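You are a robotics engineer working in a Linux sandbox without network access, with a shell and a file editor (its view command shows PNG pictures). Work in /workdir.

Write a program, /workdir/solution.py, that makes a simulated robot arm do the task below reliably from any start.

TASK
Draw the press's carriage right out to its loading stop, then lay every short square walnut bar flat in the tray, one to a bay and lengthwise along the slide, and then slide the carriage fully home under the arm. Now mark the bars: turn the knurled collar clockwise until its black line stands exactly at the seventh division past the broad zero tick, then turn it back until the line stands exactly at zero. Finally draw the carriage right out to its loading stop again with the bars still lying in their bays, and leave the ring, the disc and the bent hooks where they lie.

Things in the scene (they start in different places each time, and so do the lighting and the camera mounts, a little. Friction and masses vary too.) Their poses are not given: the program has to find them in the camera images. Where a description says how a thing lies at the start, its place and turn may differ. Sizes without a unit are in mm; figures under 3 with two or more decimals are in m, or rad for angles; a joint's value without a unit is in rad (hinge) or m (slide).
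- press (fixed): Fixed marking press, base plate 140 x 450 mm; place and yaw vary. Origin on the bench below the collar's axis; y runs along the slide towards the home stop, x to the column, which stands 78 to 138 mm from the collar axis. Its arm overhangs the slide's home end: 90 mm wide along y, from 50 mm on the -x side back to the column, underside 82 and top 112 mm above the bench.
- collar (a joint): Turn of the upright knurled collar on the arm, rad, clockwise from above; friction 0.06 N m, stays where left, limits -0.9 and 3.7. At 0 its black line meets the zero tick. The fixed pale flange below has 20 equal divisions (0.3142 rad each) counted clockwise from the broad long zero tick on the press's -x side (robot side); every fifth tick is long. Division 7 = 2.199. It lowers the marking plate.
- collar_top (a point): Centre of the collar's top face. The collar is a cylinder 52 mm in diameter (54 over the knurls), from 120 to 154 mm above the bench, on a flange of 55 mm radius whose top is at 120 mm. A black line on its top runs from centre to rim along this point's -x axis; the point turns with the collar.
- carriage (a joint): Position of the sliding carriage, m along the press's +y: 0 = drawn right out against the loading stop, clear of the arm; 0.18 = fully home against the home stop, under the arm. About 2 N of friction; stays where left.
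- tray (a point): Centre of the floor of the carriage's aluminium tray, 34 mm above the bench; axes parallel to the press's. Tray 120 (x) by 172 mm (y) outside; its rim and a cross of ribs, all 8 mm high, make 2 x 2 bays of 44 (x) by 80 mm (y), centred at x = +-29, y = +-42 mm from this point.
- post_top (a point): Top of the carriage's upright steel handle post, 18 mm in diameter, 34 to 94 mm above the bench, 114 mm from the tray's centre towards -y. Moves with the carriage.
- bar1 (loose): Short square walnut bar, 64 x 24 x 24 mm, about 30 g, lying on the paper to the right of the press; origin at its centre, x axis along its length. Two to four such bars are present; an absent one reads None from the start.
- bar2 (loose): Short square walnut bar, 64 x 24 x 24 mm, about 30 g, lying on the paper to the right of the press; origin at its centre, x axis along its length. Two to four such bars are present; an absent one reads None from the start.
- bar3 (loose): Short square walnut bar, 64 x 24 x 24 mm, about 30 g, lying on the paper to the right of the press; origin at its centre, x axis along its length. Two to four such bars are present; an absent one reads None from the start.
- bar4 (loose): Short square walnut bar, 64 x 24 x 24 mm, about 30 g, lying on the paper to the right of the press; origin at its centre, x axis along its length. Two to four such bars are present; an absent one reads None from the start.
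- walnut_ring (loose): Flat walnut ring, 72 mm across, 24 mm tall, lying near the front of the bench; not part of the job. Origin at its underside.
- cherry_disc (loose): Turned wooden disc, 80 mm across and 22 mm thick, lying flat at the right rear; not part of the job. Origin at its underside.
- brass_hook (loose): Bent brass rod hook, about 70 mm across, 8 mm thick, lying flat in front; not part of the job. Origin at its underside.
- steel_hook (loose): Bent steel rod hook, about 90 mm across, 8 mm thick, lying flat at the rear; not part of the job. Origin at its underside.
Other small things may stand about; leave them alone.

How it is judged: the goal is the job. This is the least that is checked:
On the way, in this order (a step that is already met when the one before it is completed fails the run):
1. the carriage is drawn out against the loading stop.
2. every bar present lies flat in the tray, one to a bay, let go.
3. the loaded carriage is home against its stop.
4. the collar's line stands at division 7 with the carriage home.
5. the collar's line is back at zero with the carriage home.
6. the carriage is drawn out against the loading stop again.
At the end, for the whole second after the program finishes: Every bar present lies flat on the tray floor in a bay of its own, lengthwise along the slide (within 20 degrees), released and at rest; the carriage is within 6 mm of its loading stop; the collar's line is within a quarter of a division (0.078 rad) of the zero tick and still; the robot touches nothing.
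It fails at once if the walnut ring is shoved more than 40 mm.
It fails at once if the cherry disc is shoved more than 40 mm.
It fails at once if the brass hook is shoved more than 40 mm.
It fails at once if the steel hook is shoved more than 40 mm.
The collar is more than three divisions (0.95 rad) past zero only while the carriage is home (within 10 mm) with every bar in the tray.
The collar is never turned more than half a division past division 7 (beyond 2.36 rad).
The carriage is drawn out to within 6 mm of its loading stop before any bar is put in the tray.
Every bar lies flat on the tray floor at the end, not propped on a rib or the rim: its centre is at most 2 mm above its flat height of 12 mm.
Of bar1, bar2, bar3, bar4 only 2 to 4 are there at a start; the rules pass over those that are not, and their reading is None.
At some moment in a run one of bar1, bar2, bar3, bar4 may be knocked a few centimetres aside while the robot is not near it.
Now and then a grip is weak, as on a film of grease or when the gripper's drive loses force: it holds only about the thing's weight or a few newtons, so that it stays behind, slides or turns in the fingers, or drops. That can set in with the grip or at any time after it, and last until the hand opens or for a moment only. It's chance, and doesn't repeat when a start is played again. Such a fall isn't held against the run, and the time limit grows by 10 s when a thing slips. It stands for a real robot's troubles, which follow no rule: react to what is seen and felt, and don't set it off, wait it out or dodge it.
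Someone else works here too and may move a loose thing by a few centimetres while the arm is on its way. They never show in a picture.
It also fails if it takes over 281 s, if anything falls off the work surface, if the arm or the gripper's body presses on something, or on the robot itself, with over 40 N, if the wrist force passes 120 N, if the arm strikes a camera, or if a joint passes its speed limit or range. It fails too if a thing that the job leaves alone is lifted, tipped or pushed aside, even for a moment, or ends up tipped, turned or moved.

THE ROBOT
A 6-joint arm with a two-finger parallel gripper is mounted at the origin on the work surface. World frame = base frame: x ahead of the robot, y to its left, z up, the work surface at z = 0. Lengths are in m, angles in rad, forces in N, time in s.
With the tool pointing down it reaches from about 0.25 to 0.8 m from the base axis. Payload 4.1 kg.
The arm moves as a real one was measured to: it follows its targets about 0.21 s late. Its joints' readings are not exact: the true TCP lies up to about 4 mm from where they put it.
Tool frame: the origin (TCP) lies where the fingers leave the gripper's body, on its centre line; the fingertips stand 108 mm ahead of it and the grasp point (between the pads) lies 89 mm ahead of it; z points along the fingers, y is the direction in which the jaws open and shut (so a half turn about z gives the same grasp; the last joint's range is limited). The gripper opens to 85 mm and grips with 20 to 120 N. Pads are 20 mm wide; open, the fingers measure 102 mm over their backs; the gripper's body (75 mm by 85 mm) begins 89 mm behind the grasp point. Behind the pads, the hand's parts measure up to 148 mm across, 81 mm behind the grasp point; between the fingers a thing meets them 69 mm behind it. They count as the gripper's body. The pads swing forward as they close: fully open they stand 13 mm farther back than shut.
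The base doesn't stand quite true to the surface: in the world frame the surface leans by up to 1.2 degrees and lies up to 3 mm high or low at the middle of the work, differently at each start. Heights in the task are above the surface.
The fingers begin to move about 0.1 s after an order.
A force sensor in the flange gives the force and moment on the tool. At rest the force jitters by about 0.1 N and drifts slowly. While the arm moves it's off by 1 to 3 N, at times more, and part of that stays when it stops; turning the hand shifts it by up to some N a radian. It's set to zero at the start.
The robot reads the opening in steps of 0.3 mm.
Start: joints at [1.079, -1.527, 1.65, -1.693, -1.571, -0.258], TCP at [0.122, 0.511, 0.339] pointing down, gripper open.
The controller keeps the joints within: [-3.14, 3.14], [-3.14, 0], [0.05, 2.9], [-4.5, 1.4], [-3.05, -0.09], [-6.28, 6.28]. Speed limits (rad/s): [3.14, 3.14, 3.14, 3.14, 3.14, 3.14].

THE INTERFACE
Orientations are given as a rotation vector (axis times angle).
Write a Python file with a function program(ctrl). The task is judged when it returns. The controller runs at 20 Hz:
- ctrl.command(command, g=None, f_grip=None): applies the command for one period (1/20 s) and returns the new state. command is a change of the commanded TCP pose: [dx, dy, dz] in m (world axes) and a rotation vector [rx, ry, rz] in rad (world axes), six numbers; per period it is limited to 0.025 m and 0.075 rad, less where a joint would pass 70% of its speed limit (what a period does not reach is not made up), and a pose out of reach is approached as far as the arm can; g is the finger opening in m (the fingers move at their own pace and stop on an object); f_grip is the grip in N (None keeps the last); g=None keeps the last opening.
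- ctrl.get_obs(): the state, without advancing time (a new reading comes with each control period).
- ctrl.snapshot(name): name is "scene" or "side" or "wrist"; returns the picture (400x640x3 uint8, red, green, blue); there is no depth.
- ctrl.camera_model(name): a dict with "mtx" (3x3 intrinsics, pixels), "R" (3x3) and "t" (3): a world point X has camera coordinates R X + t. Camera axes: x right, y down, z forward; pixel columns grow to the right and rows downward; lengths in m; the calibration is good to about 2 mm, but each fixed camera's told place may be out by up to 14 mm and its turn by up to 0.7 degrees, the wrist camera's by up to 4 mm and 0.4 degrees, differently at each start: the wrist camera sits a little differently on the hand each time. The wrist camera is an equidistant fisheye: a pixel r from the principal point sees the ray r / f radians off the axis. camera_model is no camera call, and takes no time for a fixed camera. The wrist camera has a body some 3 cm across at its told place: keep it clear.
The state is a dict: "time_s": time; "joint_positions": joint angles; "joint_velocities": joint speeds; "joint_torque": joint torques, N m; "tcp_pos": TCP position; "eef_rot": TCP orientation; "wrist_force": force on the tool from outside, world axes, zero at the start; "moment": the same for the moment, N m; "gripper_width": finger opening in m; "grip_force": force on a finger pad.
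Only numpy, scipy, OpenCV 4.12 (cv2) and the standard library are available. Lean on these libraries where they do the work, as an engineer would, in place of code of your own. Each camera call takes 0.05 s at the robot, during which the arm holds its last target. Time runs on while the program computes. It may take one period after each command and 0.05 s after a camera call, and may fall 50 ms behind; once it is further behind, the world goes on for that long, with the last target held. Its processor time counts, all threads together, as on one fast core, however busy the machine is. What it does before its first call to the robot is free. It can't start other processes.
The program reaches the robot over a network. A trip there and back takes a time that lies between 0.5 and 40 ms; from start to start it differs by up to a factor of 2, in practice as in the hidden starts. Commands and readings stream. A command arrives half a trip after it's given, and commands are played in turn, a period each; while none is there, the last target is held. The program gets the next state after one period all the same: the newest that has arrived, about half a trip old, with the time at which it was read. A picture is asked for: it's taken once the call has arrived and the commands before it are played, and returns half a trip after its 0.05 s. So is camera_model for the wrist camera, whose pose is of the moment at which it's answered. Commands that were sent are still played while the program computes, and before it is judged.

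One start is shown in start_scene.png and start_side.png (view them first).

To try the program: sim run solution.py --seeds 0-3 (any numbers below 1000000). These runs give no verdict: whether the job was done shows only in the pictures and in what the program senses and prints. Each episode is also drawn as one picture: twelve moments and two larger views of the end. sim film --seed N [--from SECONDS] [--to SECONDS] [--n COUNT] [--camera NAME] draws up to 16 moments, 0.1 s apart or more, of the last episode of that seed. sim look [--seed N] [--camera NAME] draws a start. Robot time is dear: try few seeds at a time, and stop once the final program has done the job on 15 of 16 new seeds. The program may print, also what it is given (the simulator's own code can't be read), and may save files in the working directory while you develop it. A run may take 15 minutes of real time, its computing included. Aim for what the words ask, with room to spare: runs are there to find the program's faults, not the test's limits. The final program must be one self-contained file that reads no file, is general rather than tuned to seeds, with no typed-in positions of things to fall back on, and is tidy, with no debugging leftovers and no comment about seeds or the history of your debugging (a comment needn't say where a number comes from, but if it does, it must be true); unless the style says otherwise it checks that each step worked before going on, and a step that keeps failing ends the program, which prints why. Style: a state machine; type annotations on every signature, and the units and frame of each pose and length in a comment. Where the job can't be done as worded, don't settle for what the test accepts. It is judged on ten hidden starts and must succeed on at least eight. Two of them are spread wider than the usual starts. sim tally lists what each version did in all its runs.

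View /workdir/start_scene.png

View /workdir/start_side.png

```bash
cd /workdir; ls -la; sim --help; sim run --help; sim look --help; sim film --help; nproc; python3 -V
```

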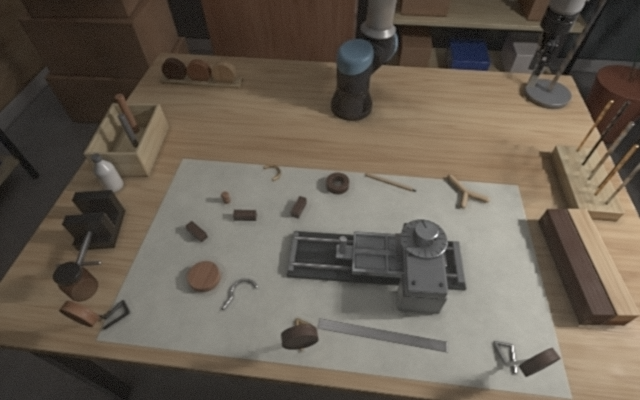

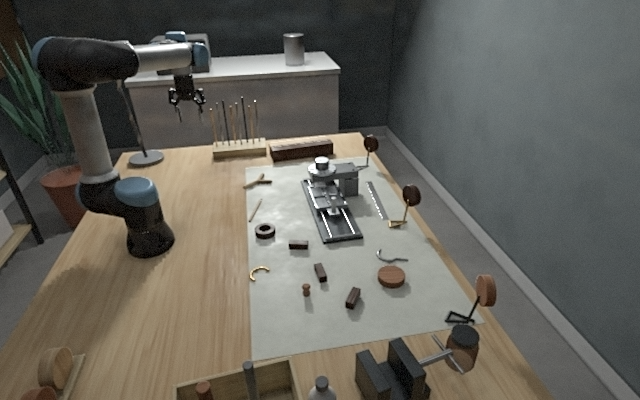

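```text
total 696
drwxr-xr-x  3 agent agent   4096 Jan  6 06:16 .
drwxr-xr-x 23 root  root    4096 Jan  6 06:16 ..
drwxr-xr-x  2 agent agent   4096 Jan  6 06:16 pics
-rw-r--r--  1 agent agent 331730 Jan  1  1970 start_scene.png
-rw-r--r--  1 agent agent 366808 Jan  1  1970 start_side.png
usage: sim [-h] {run,look,film,tally} ...

positional arguments:
  {run,look,film,tally}

options:
  -h, --help            show this help message and exit
usage: sim run [-h] [--seeds SEEDS] [--film] program

positional arguments:
  program

options:
  -h, --help     show this help message and exit
  --seeds SEEDS
  --film
usage: sim look [-h] [--seed SEED] [--camera CAMERA]

options:
  -h, --help       show this help message and exit
  --seed SEED
  --camera CAMERA
usage: sim film [-h] [--seed SEED] [--from START] [--to STOP] [--n N]
                [--camera CAMERA]

options:
  -h, --help       show this help message and exit
  --seed SEED
  --from START
  --to STOP
  --n N
  --camera CAMERA
4
Python 3.13.15
```

```bash
cd /workdir; for s in 1 2 3 4 5 6; do sim look --seed $s; done; sim look --seed 1 --camera wrist; ls pics; sim tally; python3 -c "import matplotlib; print(1)"; pip list 2>/dev/null
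```

```text
picture: /workdir/pics/look_1.png
picture: /workdir/pics/look_2.png
picture: /workdir/pics/look_3.png
picture: /workdir/pics/look_4.png
picture: /workdir/pics/look_5.png
picture: /workdir/pics/look_6.png
picture: /workdir/pics/look_7.png
look_1.png
look_2.png
look_3.png
look_4.png
look_5.png
look_6.png
look_7.png
no runs yet
Traceback (most recent call last):
  File "<string>", line 1, in <module>
    import matplotlib; print(1)
    ^^^^^^^^^^^^^^^^^
ModuleNotFoundError: No module named 'matplotlib'
```

```bash
cd /workdir; python3 -c "
import cv2,numpy as np
im=[cv2.imread(f'pics/look_{i}.png') for i in range(1,8)]
print([i.shape for i in im])
cv2.imwrite('m.png',np.vstack([np.hstack(im[i:i+2]) for i in (0,2,4)]))"
```

View /workdir/m.png

View /workdir/pics/look_7.png

```text
[(400, 640, 3), (400, 640, 3), (400, 640, 3), (400, 640, 3), (400, 640, 3), (400, 640, 3), (400, 640, 3)]
```

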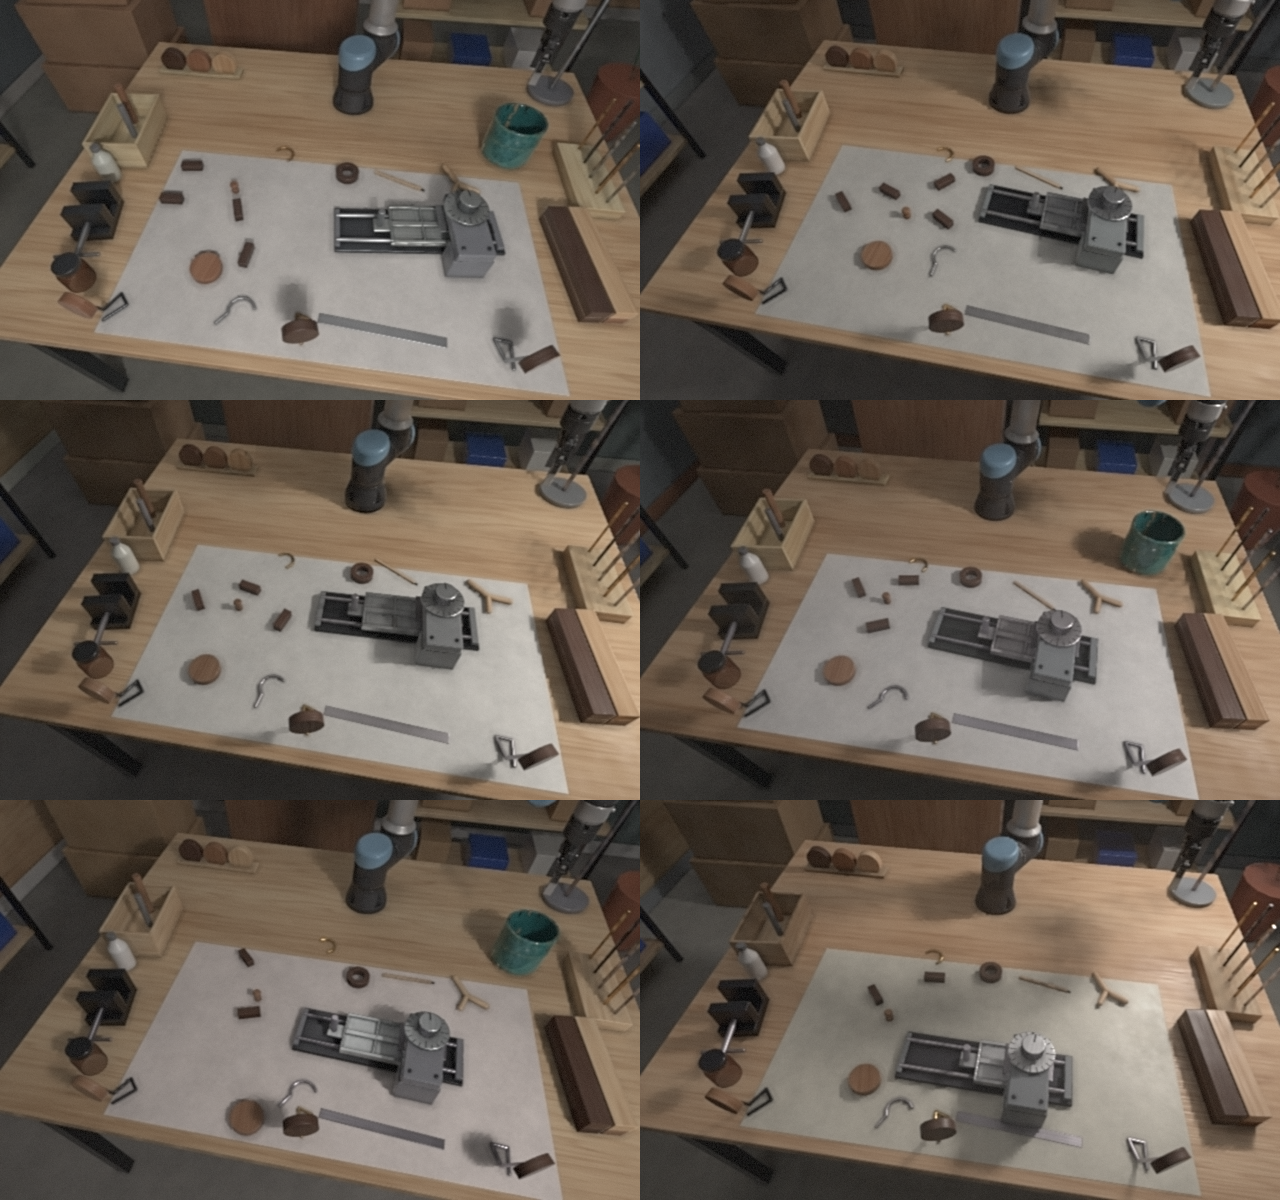

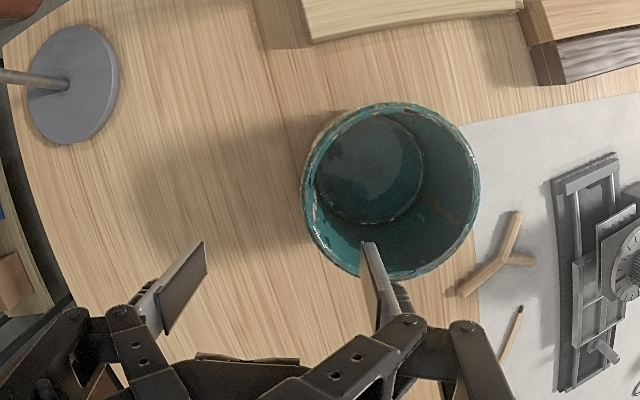

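```bash
cd /workdir; mkdir -p dev; cat > dev/p0.py <<'E'
import numpy as np, pickle
from scipy.spatial.transform import Rotation as Rot
def program(ctrl):
    np.set_printoptions(precision=4,suppress=True)
    o=ctrl.get_obs(); print(o)
    for n in ("scene","side","wrist"):
        m=ctrl.camera_model(n); print(n,m, 'C',-np.array(m['R']).T@np.array(m['t']))
    R=Rot.from_rotvec(o['eef_rot']).as_matrix(); print(R)
    print('cam in tool', R.T@(-np.array(m['R']).T@np.array(m['t'])-o['tcp_pos']), R.T@np.array(m['R']).T)
E
sim run dev/p0.py --seeds 1
```

```text
seed 1: ran (1.31 s)
  peaks (forces smoothed over 0.04 s; joint_speed as a share of its limit): {'wrist_N': 0.02, 'joint_speed': 0.0}
  printed:
    {'time_s': 0.0, 'joint_positions': array([ 1.0789, -1.5271,  1.6496, -1.6932, -1.5708, -0.2581]), 'joint_velocities': array([-0.001 ,  0.0006, -0.003 , -0.0003,  0.0034,  0.0026]), 'joint_torque': array([ -0.506 , -24.7828, -22.9827,  -2.5285,  -0.0166,   0.0035]), 'tcp_pos': array([0.1216, 0.5107, 0.3389]), 'eef_rot': array([ 2.4653,  1.9472, -0.0001]), 'wrist_force': array([0., 0., 0.]), 'moment': array([0.0109, 0.0073, 0.0041]), 'grip_force': 0.0, 'gripper_width': 0.08526}
    scene {'mtx': array([[392.1101,   0.    , 320.057 ],
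           [  0.    , 392.1101, 201.632 ],
           [  0.    ,   0.    ,   1.    ]]), 'R': array([[-0.1284,  0.9917,  0.0109],
           [ 0.774 ,  0.107 , -0.6241],
           [-0.62  , -0.0717, -0.7813]]), 't': array([ 0.1187, -0.3694,  1.4302])} C [1.1879 0.0244 0.8856]
    side {'mtx': array([[393.6572,   0.    , 319.995 ],
           [  0.    , 393.6572, 200.1783],
           [  0.    ,   0.    ,   1.    ]]), 'R': array([[ 0.9856, -0.1636, -0.0429],
           [-0.1233, -0.5212, -0.8445],
           [ 0.1158,  0.8376, -0.5339]]), 't': array([-0.5684,  0.1259,  1.358 ])} C [ 0.4185 -1.1648  0.807 ]
    wrist {'mtx': array([[352.5468,   0.    , 321.3967],
           [  0.    , 352.5468, 201.9595],
           [  0.    ,   0.    ,   1.    ]]), 'R': array([[ 0.973 , -0.2309,  0.0004],
           [-0.2236, -0.9418,  0.2512],
           [-0.0576, -0.2445, -0.9679]]), 't': array([-0.0209,  0.4766,  0.5559])} C [0.159  0.5799 0.4184]
    [[ 0.2317  0.9728 -0.    ]
     [ 0.9728 -0.2317 -0.0001]
     [-0.0001 -0.     -1.    ]]
    cam in tool [ 0.076   0.0203 -0.0796] [[ 0.0008 -0.968  -0.2511]
     [ 1.      0.0006  0.0006]
     [-0.0004 -0.2511  0.968 ]]
1 run
```

```bash
cd /workdir; mkdir -p data; cat > dev/p1.py <<'E'
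import numpy as np, pickle, os, time
def program(ctrl):
    d={n:(ctrl.snapshot(n),ctrl.camera_model(n)) for n in ("scene","side")}
    pickle.dump(d,open(f'data/s_{time.time_ns()}.pkl','wb'))
E
sim run dev/p1.py --seeds 0-11 | tail -3; ls data
cat > dev/rect.py <<'E'
import cv2,numpy as np,pickle,glob
def rect(img,m,z=0,res=0.002,x=(0.15,0.9),y=(-0.65,0.55)):
    X,Y=np.meshgrid(np.arange(*x,res),np.arange(*y,res),indexing='ij')
    P=np.stack([X,Y,np.full_like(X,z)],-1)@m['R'].T+m['t']
    uv=(P/P[...,2:])@m['mtx'].T
    return cv2.remap(img,uv[...,0].astype('f4'),uv[...,1].astype('f4'),cv2.INTER_LINEAR)
if __name__=='__main__':
    o=[rect(*pickle.load(open(f,'rb'))['scene']) for f in sorted(glob.glob('data/s_*'))]
    cv2.imwrite('m.png',np.vstack([np.hstack(o[i:i+3]) for i in range(0,12,3)])[...,::-1])
E
python3 dev/rect.py
```

View /workdir/m.png

```text
seed 11: ran (1.42 s)
  peaks (forces smoothed over 0.04 s; joint_speed as a share of its limit): {'wrist_N': 0.02, 'joint_speed': 0.0}
12 run
s_1799216349939748357.pkl
s_1799216350051705805.pkl
s_1799216350364726991.pkl
s_1799216352157954087.pkl
s_1799216359426012193.pkl
s_1799216359651431956.pkl
s_1799216360614052491.pkl
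s_1799216363708574541.pkl
s_1799216371881219856.pkl
s_1799216372850145929.pkl
s_1799216374043928296.pkl
s_1799216376297648262.pkl
```

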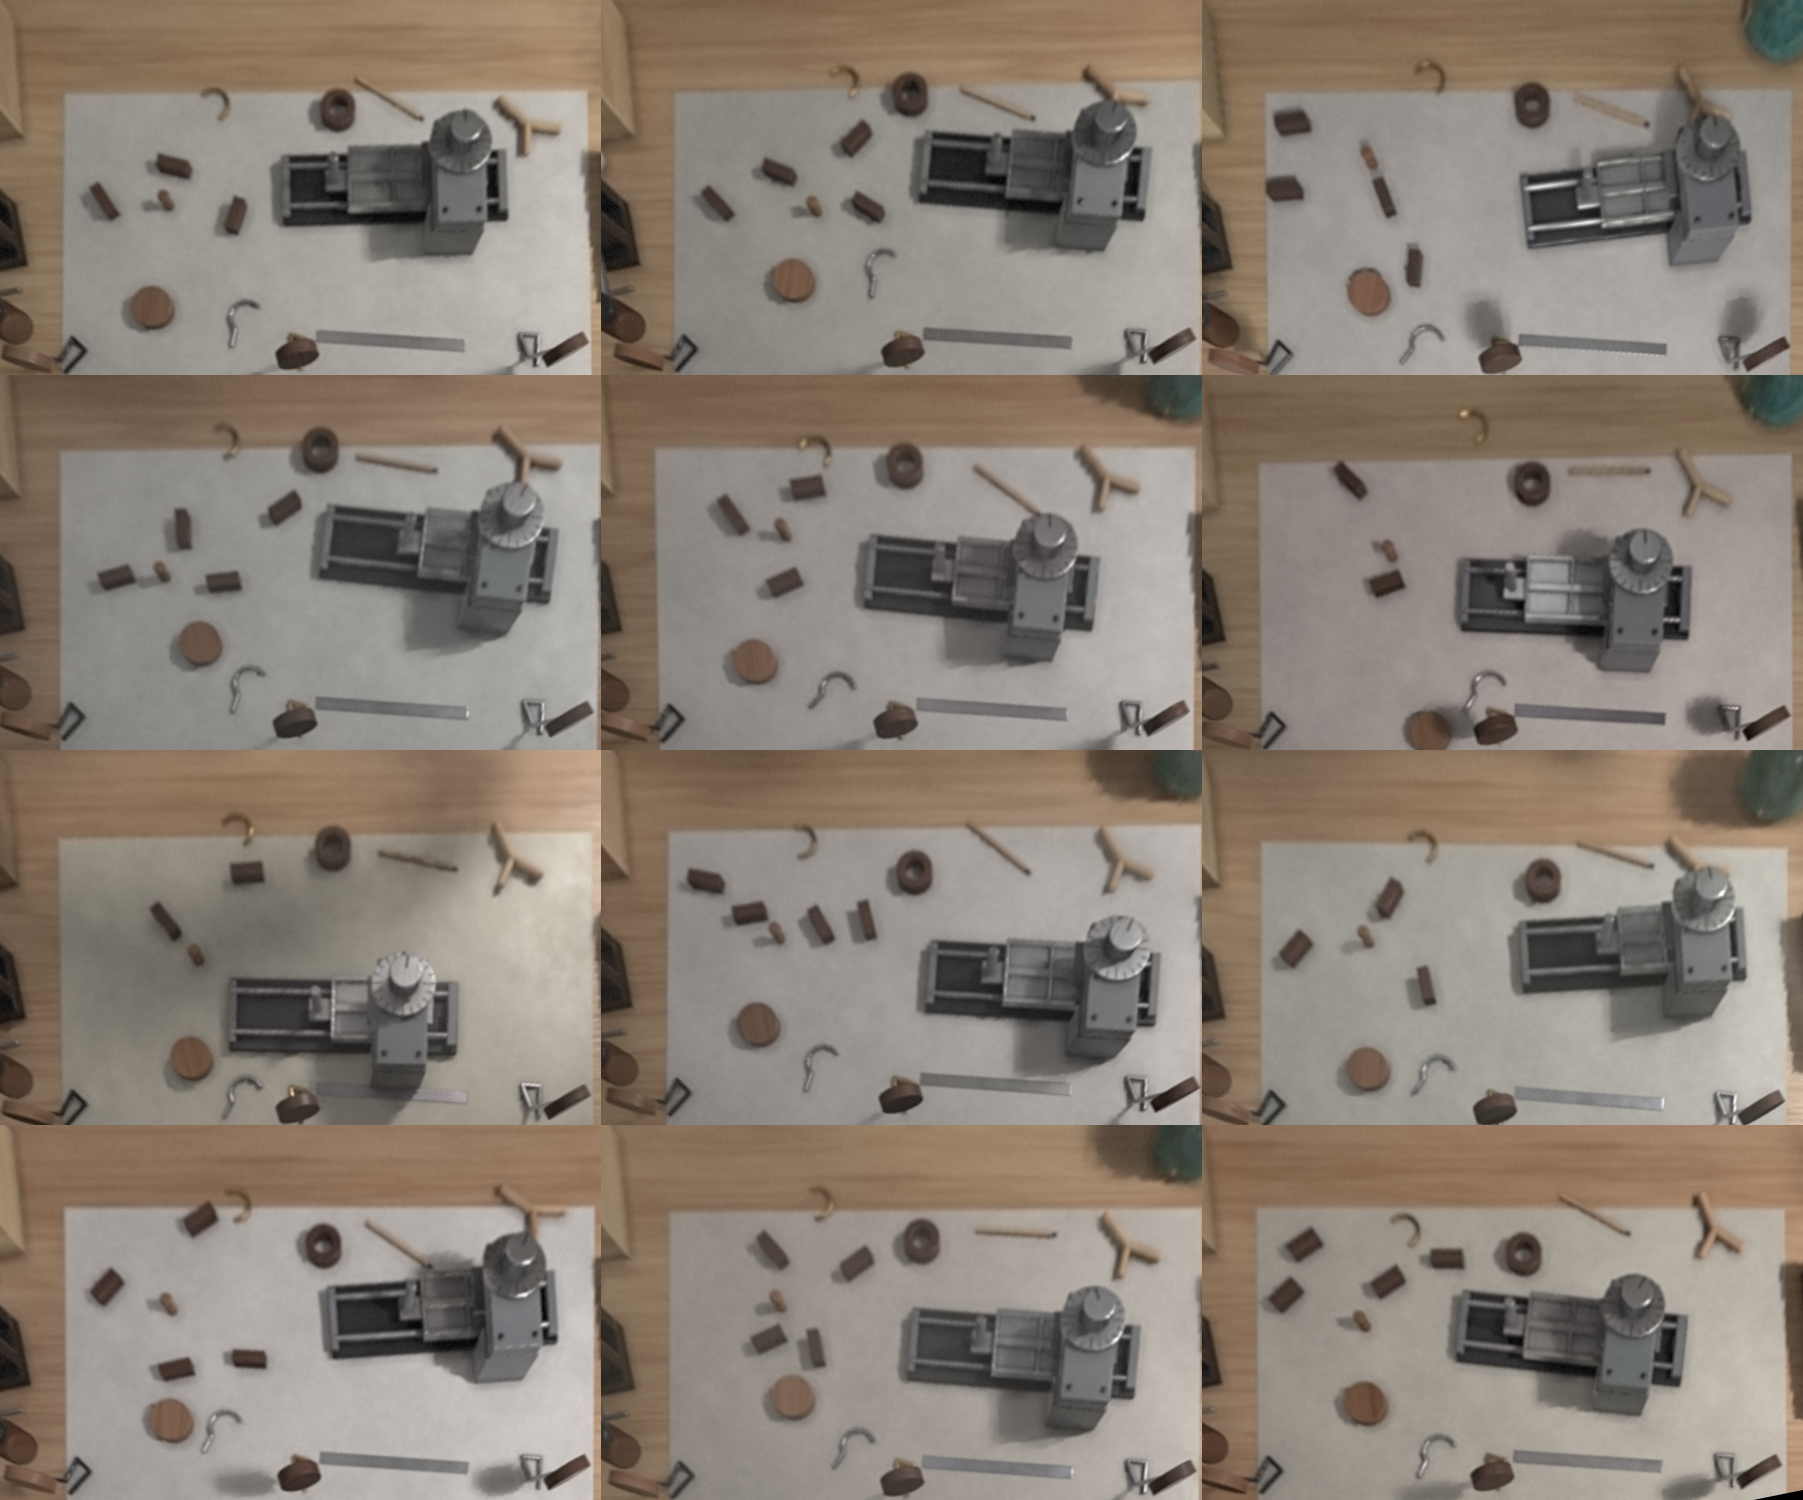

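```bash
cd /workdir; cat > dev/coarse.py <<'E'
import cv2,numpy as np,pickle,glob,itertools,time
from scipy import optimize
def box(x0,x1,y0,y1,z0,z1): return np.array(list(itertools.product((x0,x1),(y0,y1),(z0,z1))))
def cyl(r,z0,z1):
    a=np.linspace(0,2*np.pi,16,endpoint=False); return np.array([[r*np.cos(t),r*np.sin(t),z] for t in a for z in (z0,z1)])
PARTS=[box(-.07,.07,-.34,.11,0,.02),box(.078,.138,-.045,.045,0,.112),box(-.05,.138,-.045,.045,.082,.112),cyl(.055,.112,.12),cyl(.027,.12,.154)]
def rz(a): return np.array([[np.cos(a),-np.sin(a),0],[np.sin(a),np.cos(a),0],[0,0,1]])
def coarse(img,m,dbg=False):
    f=cv2.GaussianBlur(img,(0,0),0.8).astype('f4')+1
    g=f.mean(2); ch=(f[...,0]-f[...,2])/g
    X,Y=np.meshgrid(np.arange(.35,.8,.01),np.arange(-.4,.4,.01))
    def pr(P):
        q=(P@m['R'].T+m['t'])@m['mtx'].T; return q[...,:2]/q[...,2:]
    uv=pr(np.stack([X,Y,0*X],-1)).reshape(-1,2).astype(int)
    pg=np.percentile(g[uv[:,1],uv[:,0]],65); pc=np.median(ch[uv[:,1],uv[:,0]])
    mask=((g<.72*pg)&(ch<pc+.1)).astype('u1')
    roi=np.zeros_like(mask); cv2.fillConvexPoly(roi,pr(np.array([[.2,-.45,0],[.2,.55,0],[.88,.55,0],[.88,-.45,0]])).astype('i4'),1)
    mask=cv2.morphologyEx(mask*roi,cv2.MORPH_CLOSE,np.ones((5,5))); mask=cv2.morphologyEx(mask,cv2.MORPH_OPEN,np.ones((9,9)))
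    n,lab,st,ce=cv2.connectedComponentsWithStats(mask); k=1+np.argmax(st[1:,4]); mask=(lab==k).astype('f4')
    d=m['R'].T@np.linalg.solve(m['mtx'],[*ce[k],1]); C=-m['R'].T@m['t']; c=C+d*(0.04-C[2])/d[2]
    soft=cv2.GaussianBlur(mask,(0,0),2)
    def sil(p):
        s=np.zeros(mask.shape,'u1')
        for P in PARTS: cv2.fillConvexPoly(s,cv2.convexHull((pr(P@rz(p[2]).T+[p[0],p[1],0])*16).astype('i4')),255,cv2.LINE_AA,4)
        return s
    def cost(p):
        s=sil(p); a=cv2.mean(soft,s)[0]*cv2.countNonZero(s); return -a/(cv2.countNonZero(s)+st[k,4]-a)
    p0=np.array([c[0]-.015,c[1]+.08,0])
    r=optimize.minimize(cost,p0,method='Nelder-Mead',options=dict(initial_simplex=np.vstack([p0,p0+np.diag([.03,.03,.15])]),xatol=1e-3,fatol=1e-3))
    if dbg:
        o=img.copy(); cv2.drawContours(o,cv2.findContours((sil(r.x)>128).astype('u1'),0,1)[0],-1,(0,255,0),1); o[...,0]=np.where(mask>0,180,o[...,0]);return r,o
    return r.x
if __name__=='__main__':
    o=[]
    for f in sorted(glob.glob('data/s_*')):
        t=time.time();r,i=coarse(*pickle.load(open(f,'rb'))['scene'],True); print(r.x,r.fun,time.time()-t); o.append(cv2.resize(i[130:350,230:550],None,fx=1.5,fy=1.5))
    cv2.imwrite('m.png',np.vstack([np.hstack(o[i:i+3]) for i in range(0,12,3)])[...,::-1])
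E
python3 dev/coarse.py
```

View /workdir/m.png

```text
[0.53124658 0.23586367 0.01678924] -0.8132639146626701 0.1059868335723877
[ 0.51814635  0.31035256 -0.08392189] -0.7390074032439684 0.10934758186340332
[0.51568753 0.31151857 0.23073973] -0.7826181388495788 0.09271240234375
[ 0.55678262  0.30761373 -0.24309349] -0.6992253211934488 0.09083318710327148
[ 0.59314862  0.2065679  -0.13603777] -0.719541344597779 0.08007025718688965
[ 0.60874518  0.20336085 -0.08368728] -0.505620719354371 0.07980108261108398
[ 0.74077625  0.12113813 -0.21835336] -0.5702866577044717 0.08569049835205078
[ 0.66874966  0.28202322 -0.26280053] -0.6822323065202515 0.08006167411804199
[ 0.58041457  0.2774277  -0.07037   ] -0.7013903964755857 0.07772445678710938
[0.52695525 0.33420448 0.06624693] -0.8627948048110264 0.06605696678161621
[ 0.64208315  0.28159803 -0.16463085] -0.6827501483458475 0.08081841468811035
[ 0.59617189  0.19219927 -0.11675028] -0.8430525429788615 0.07916402816772461
```

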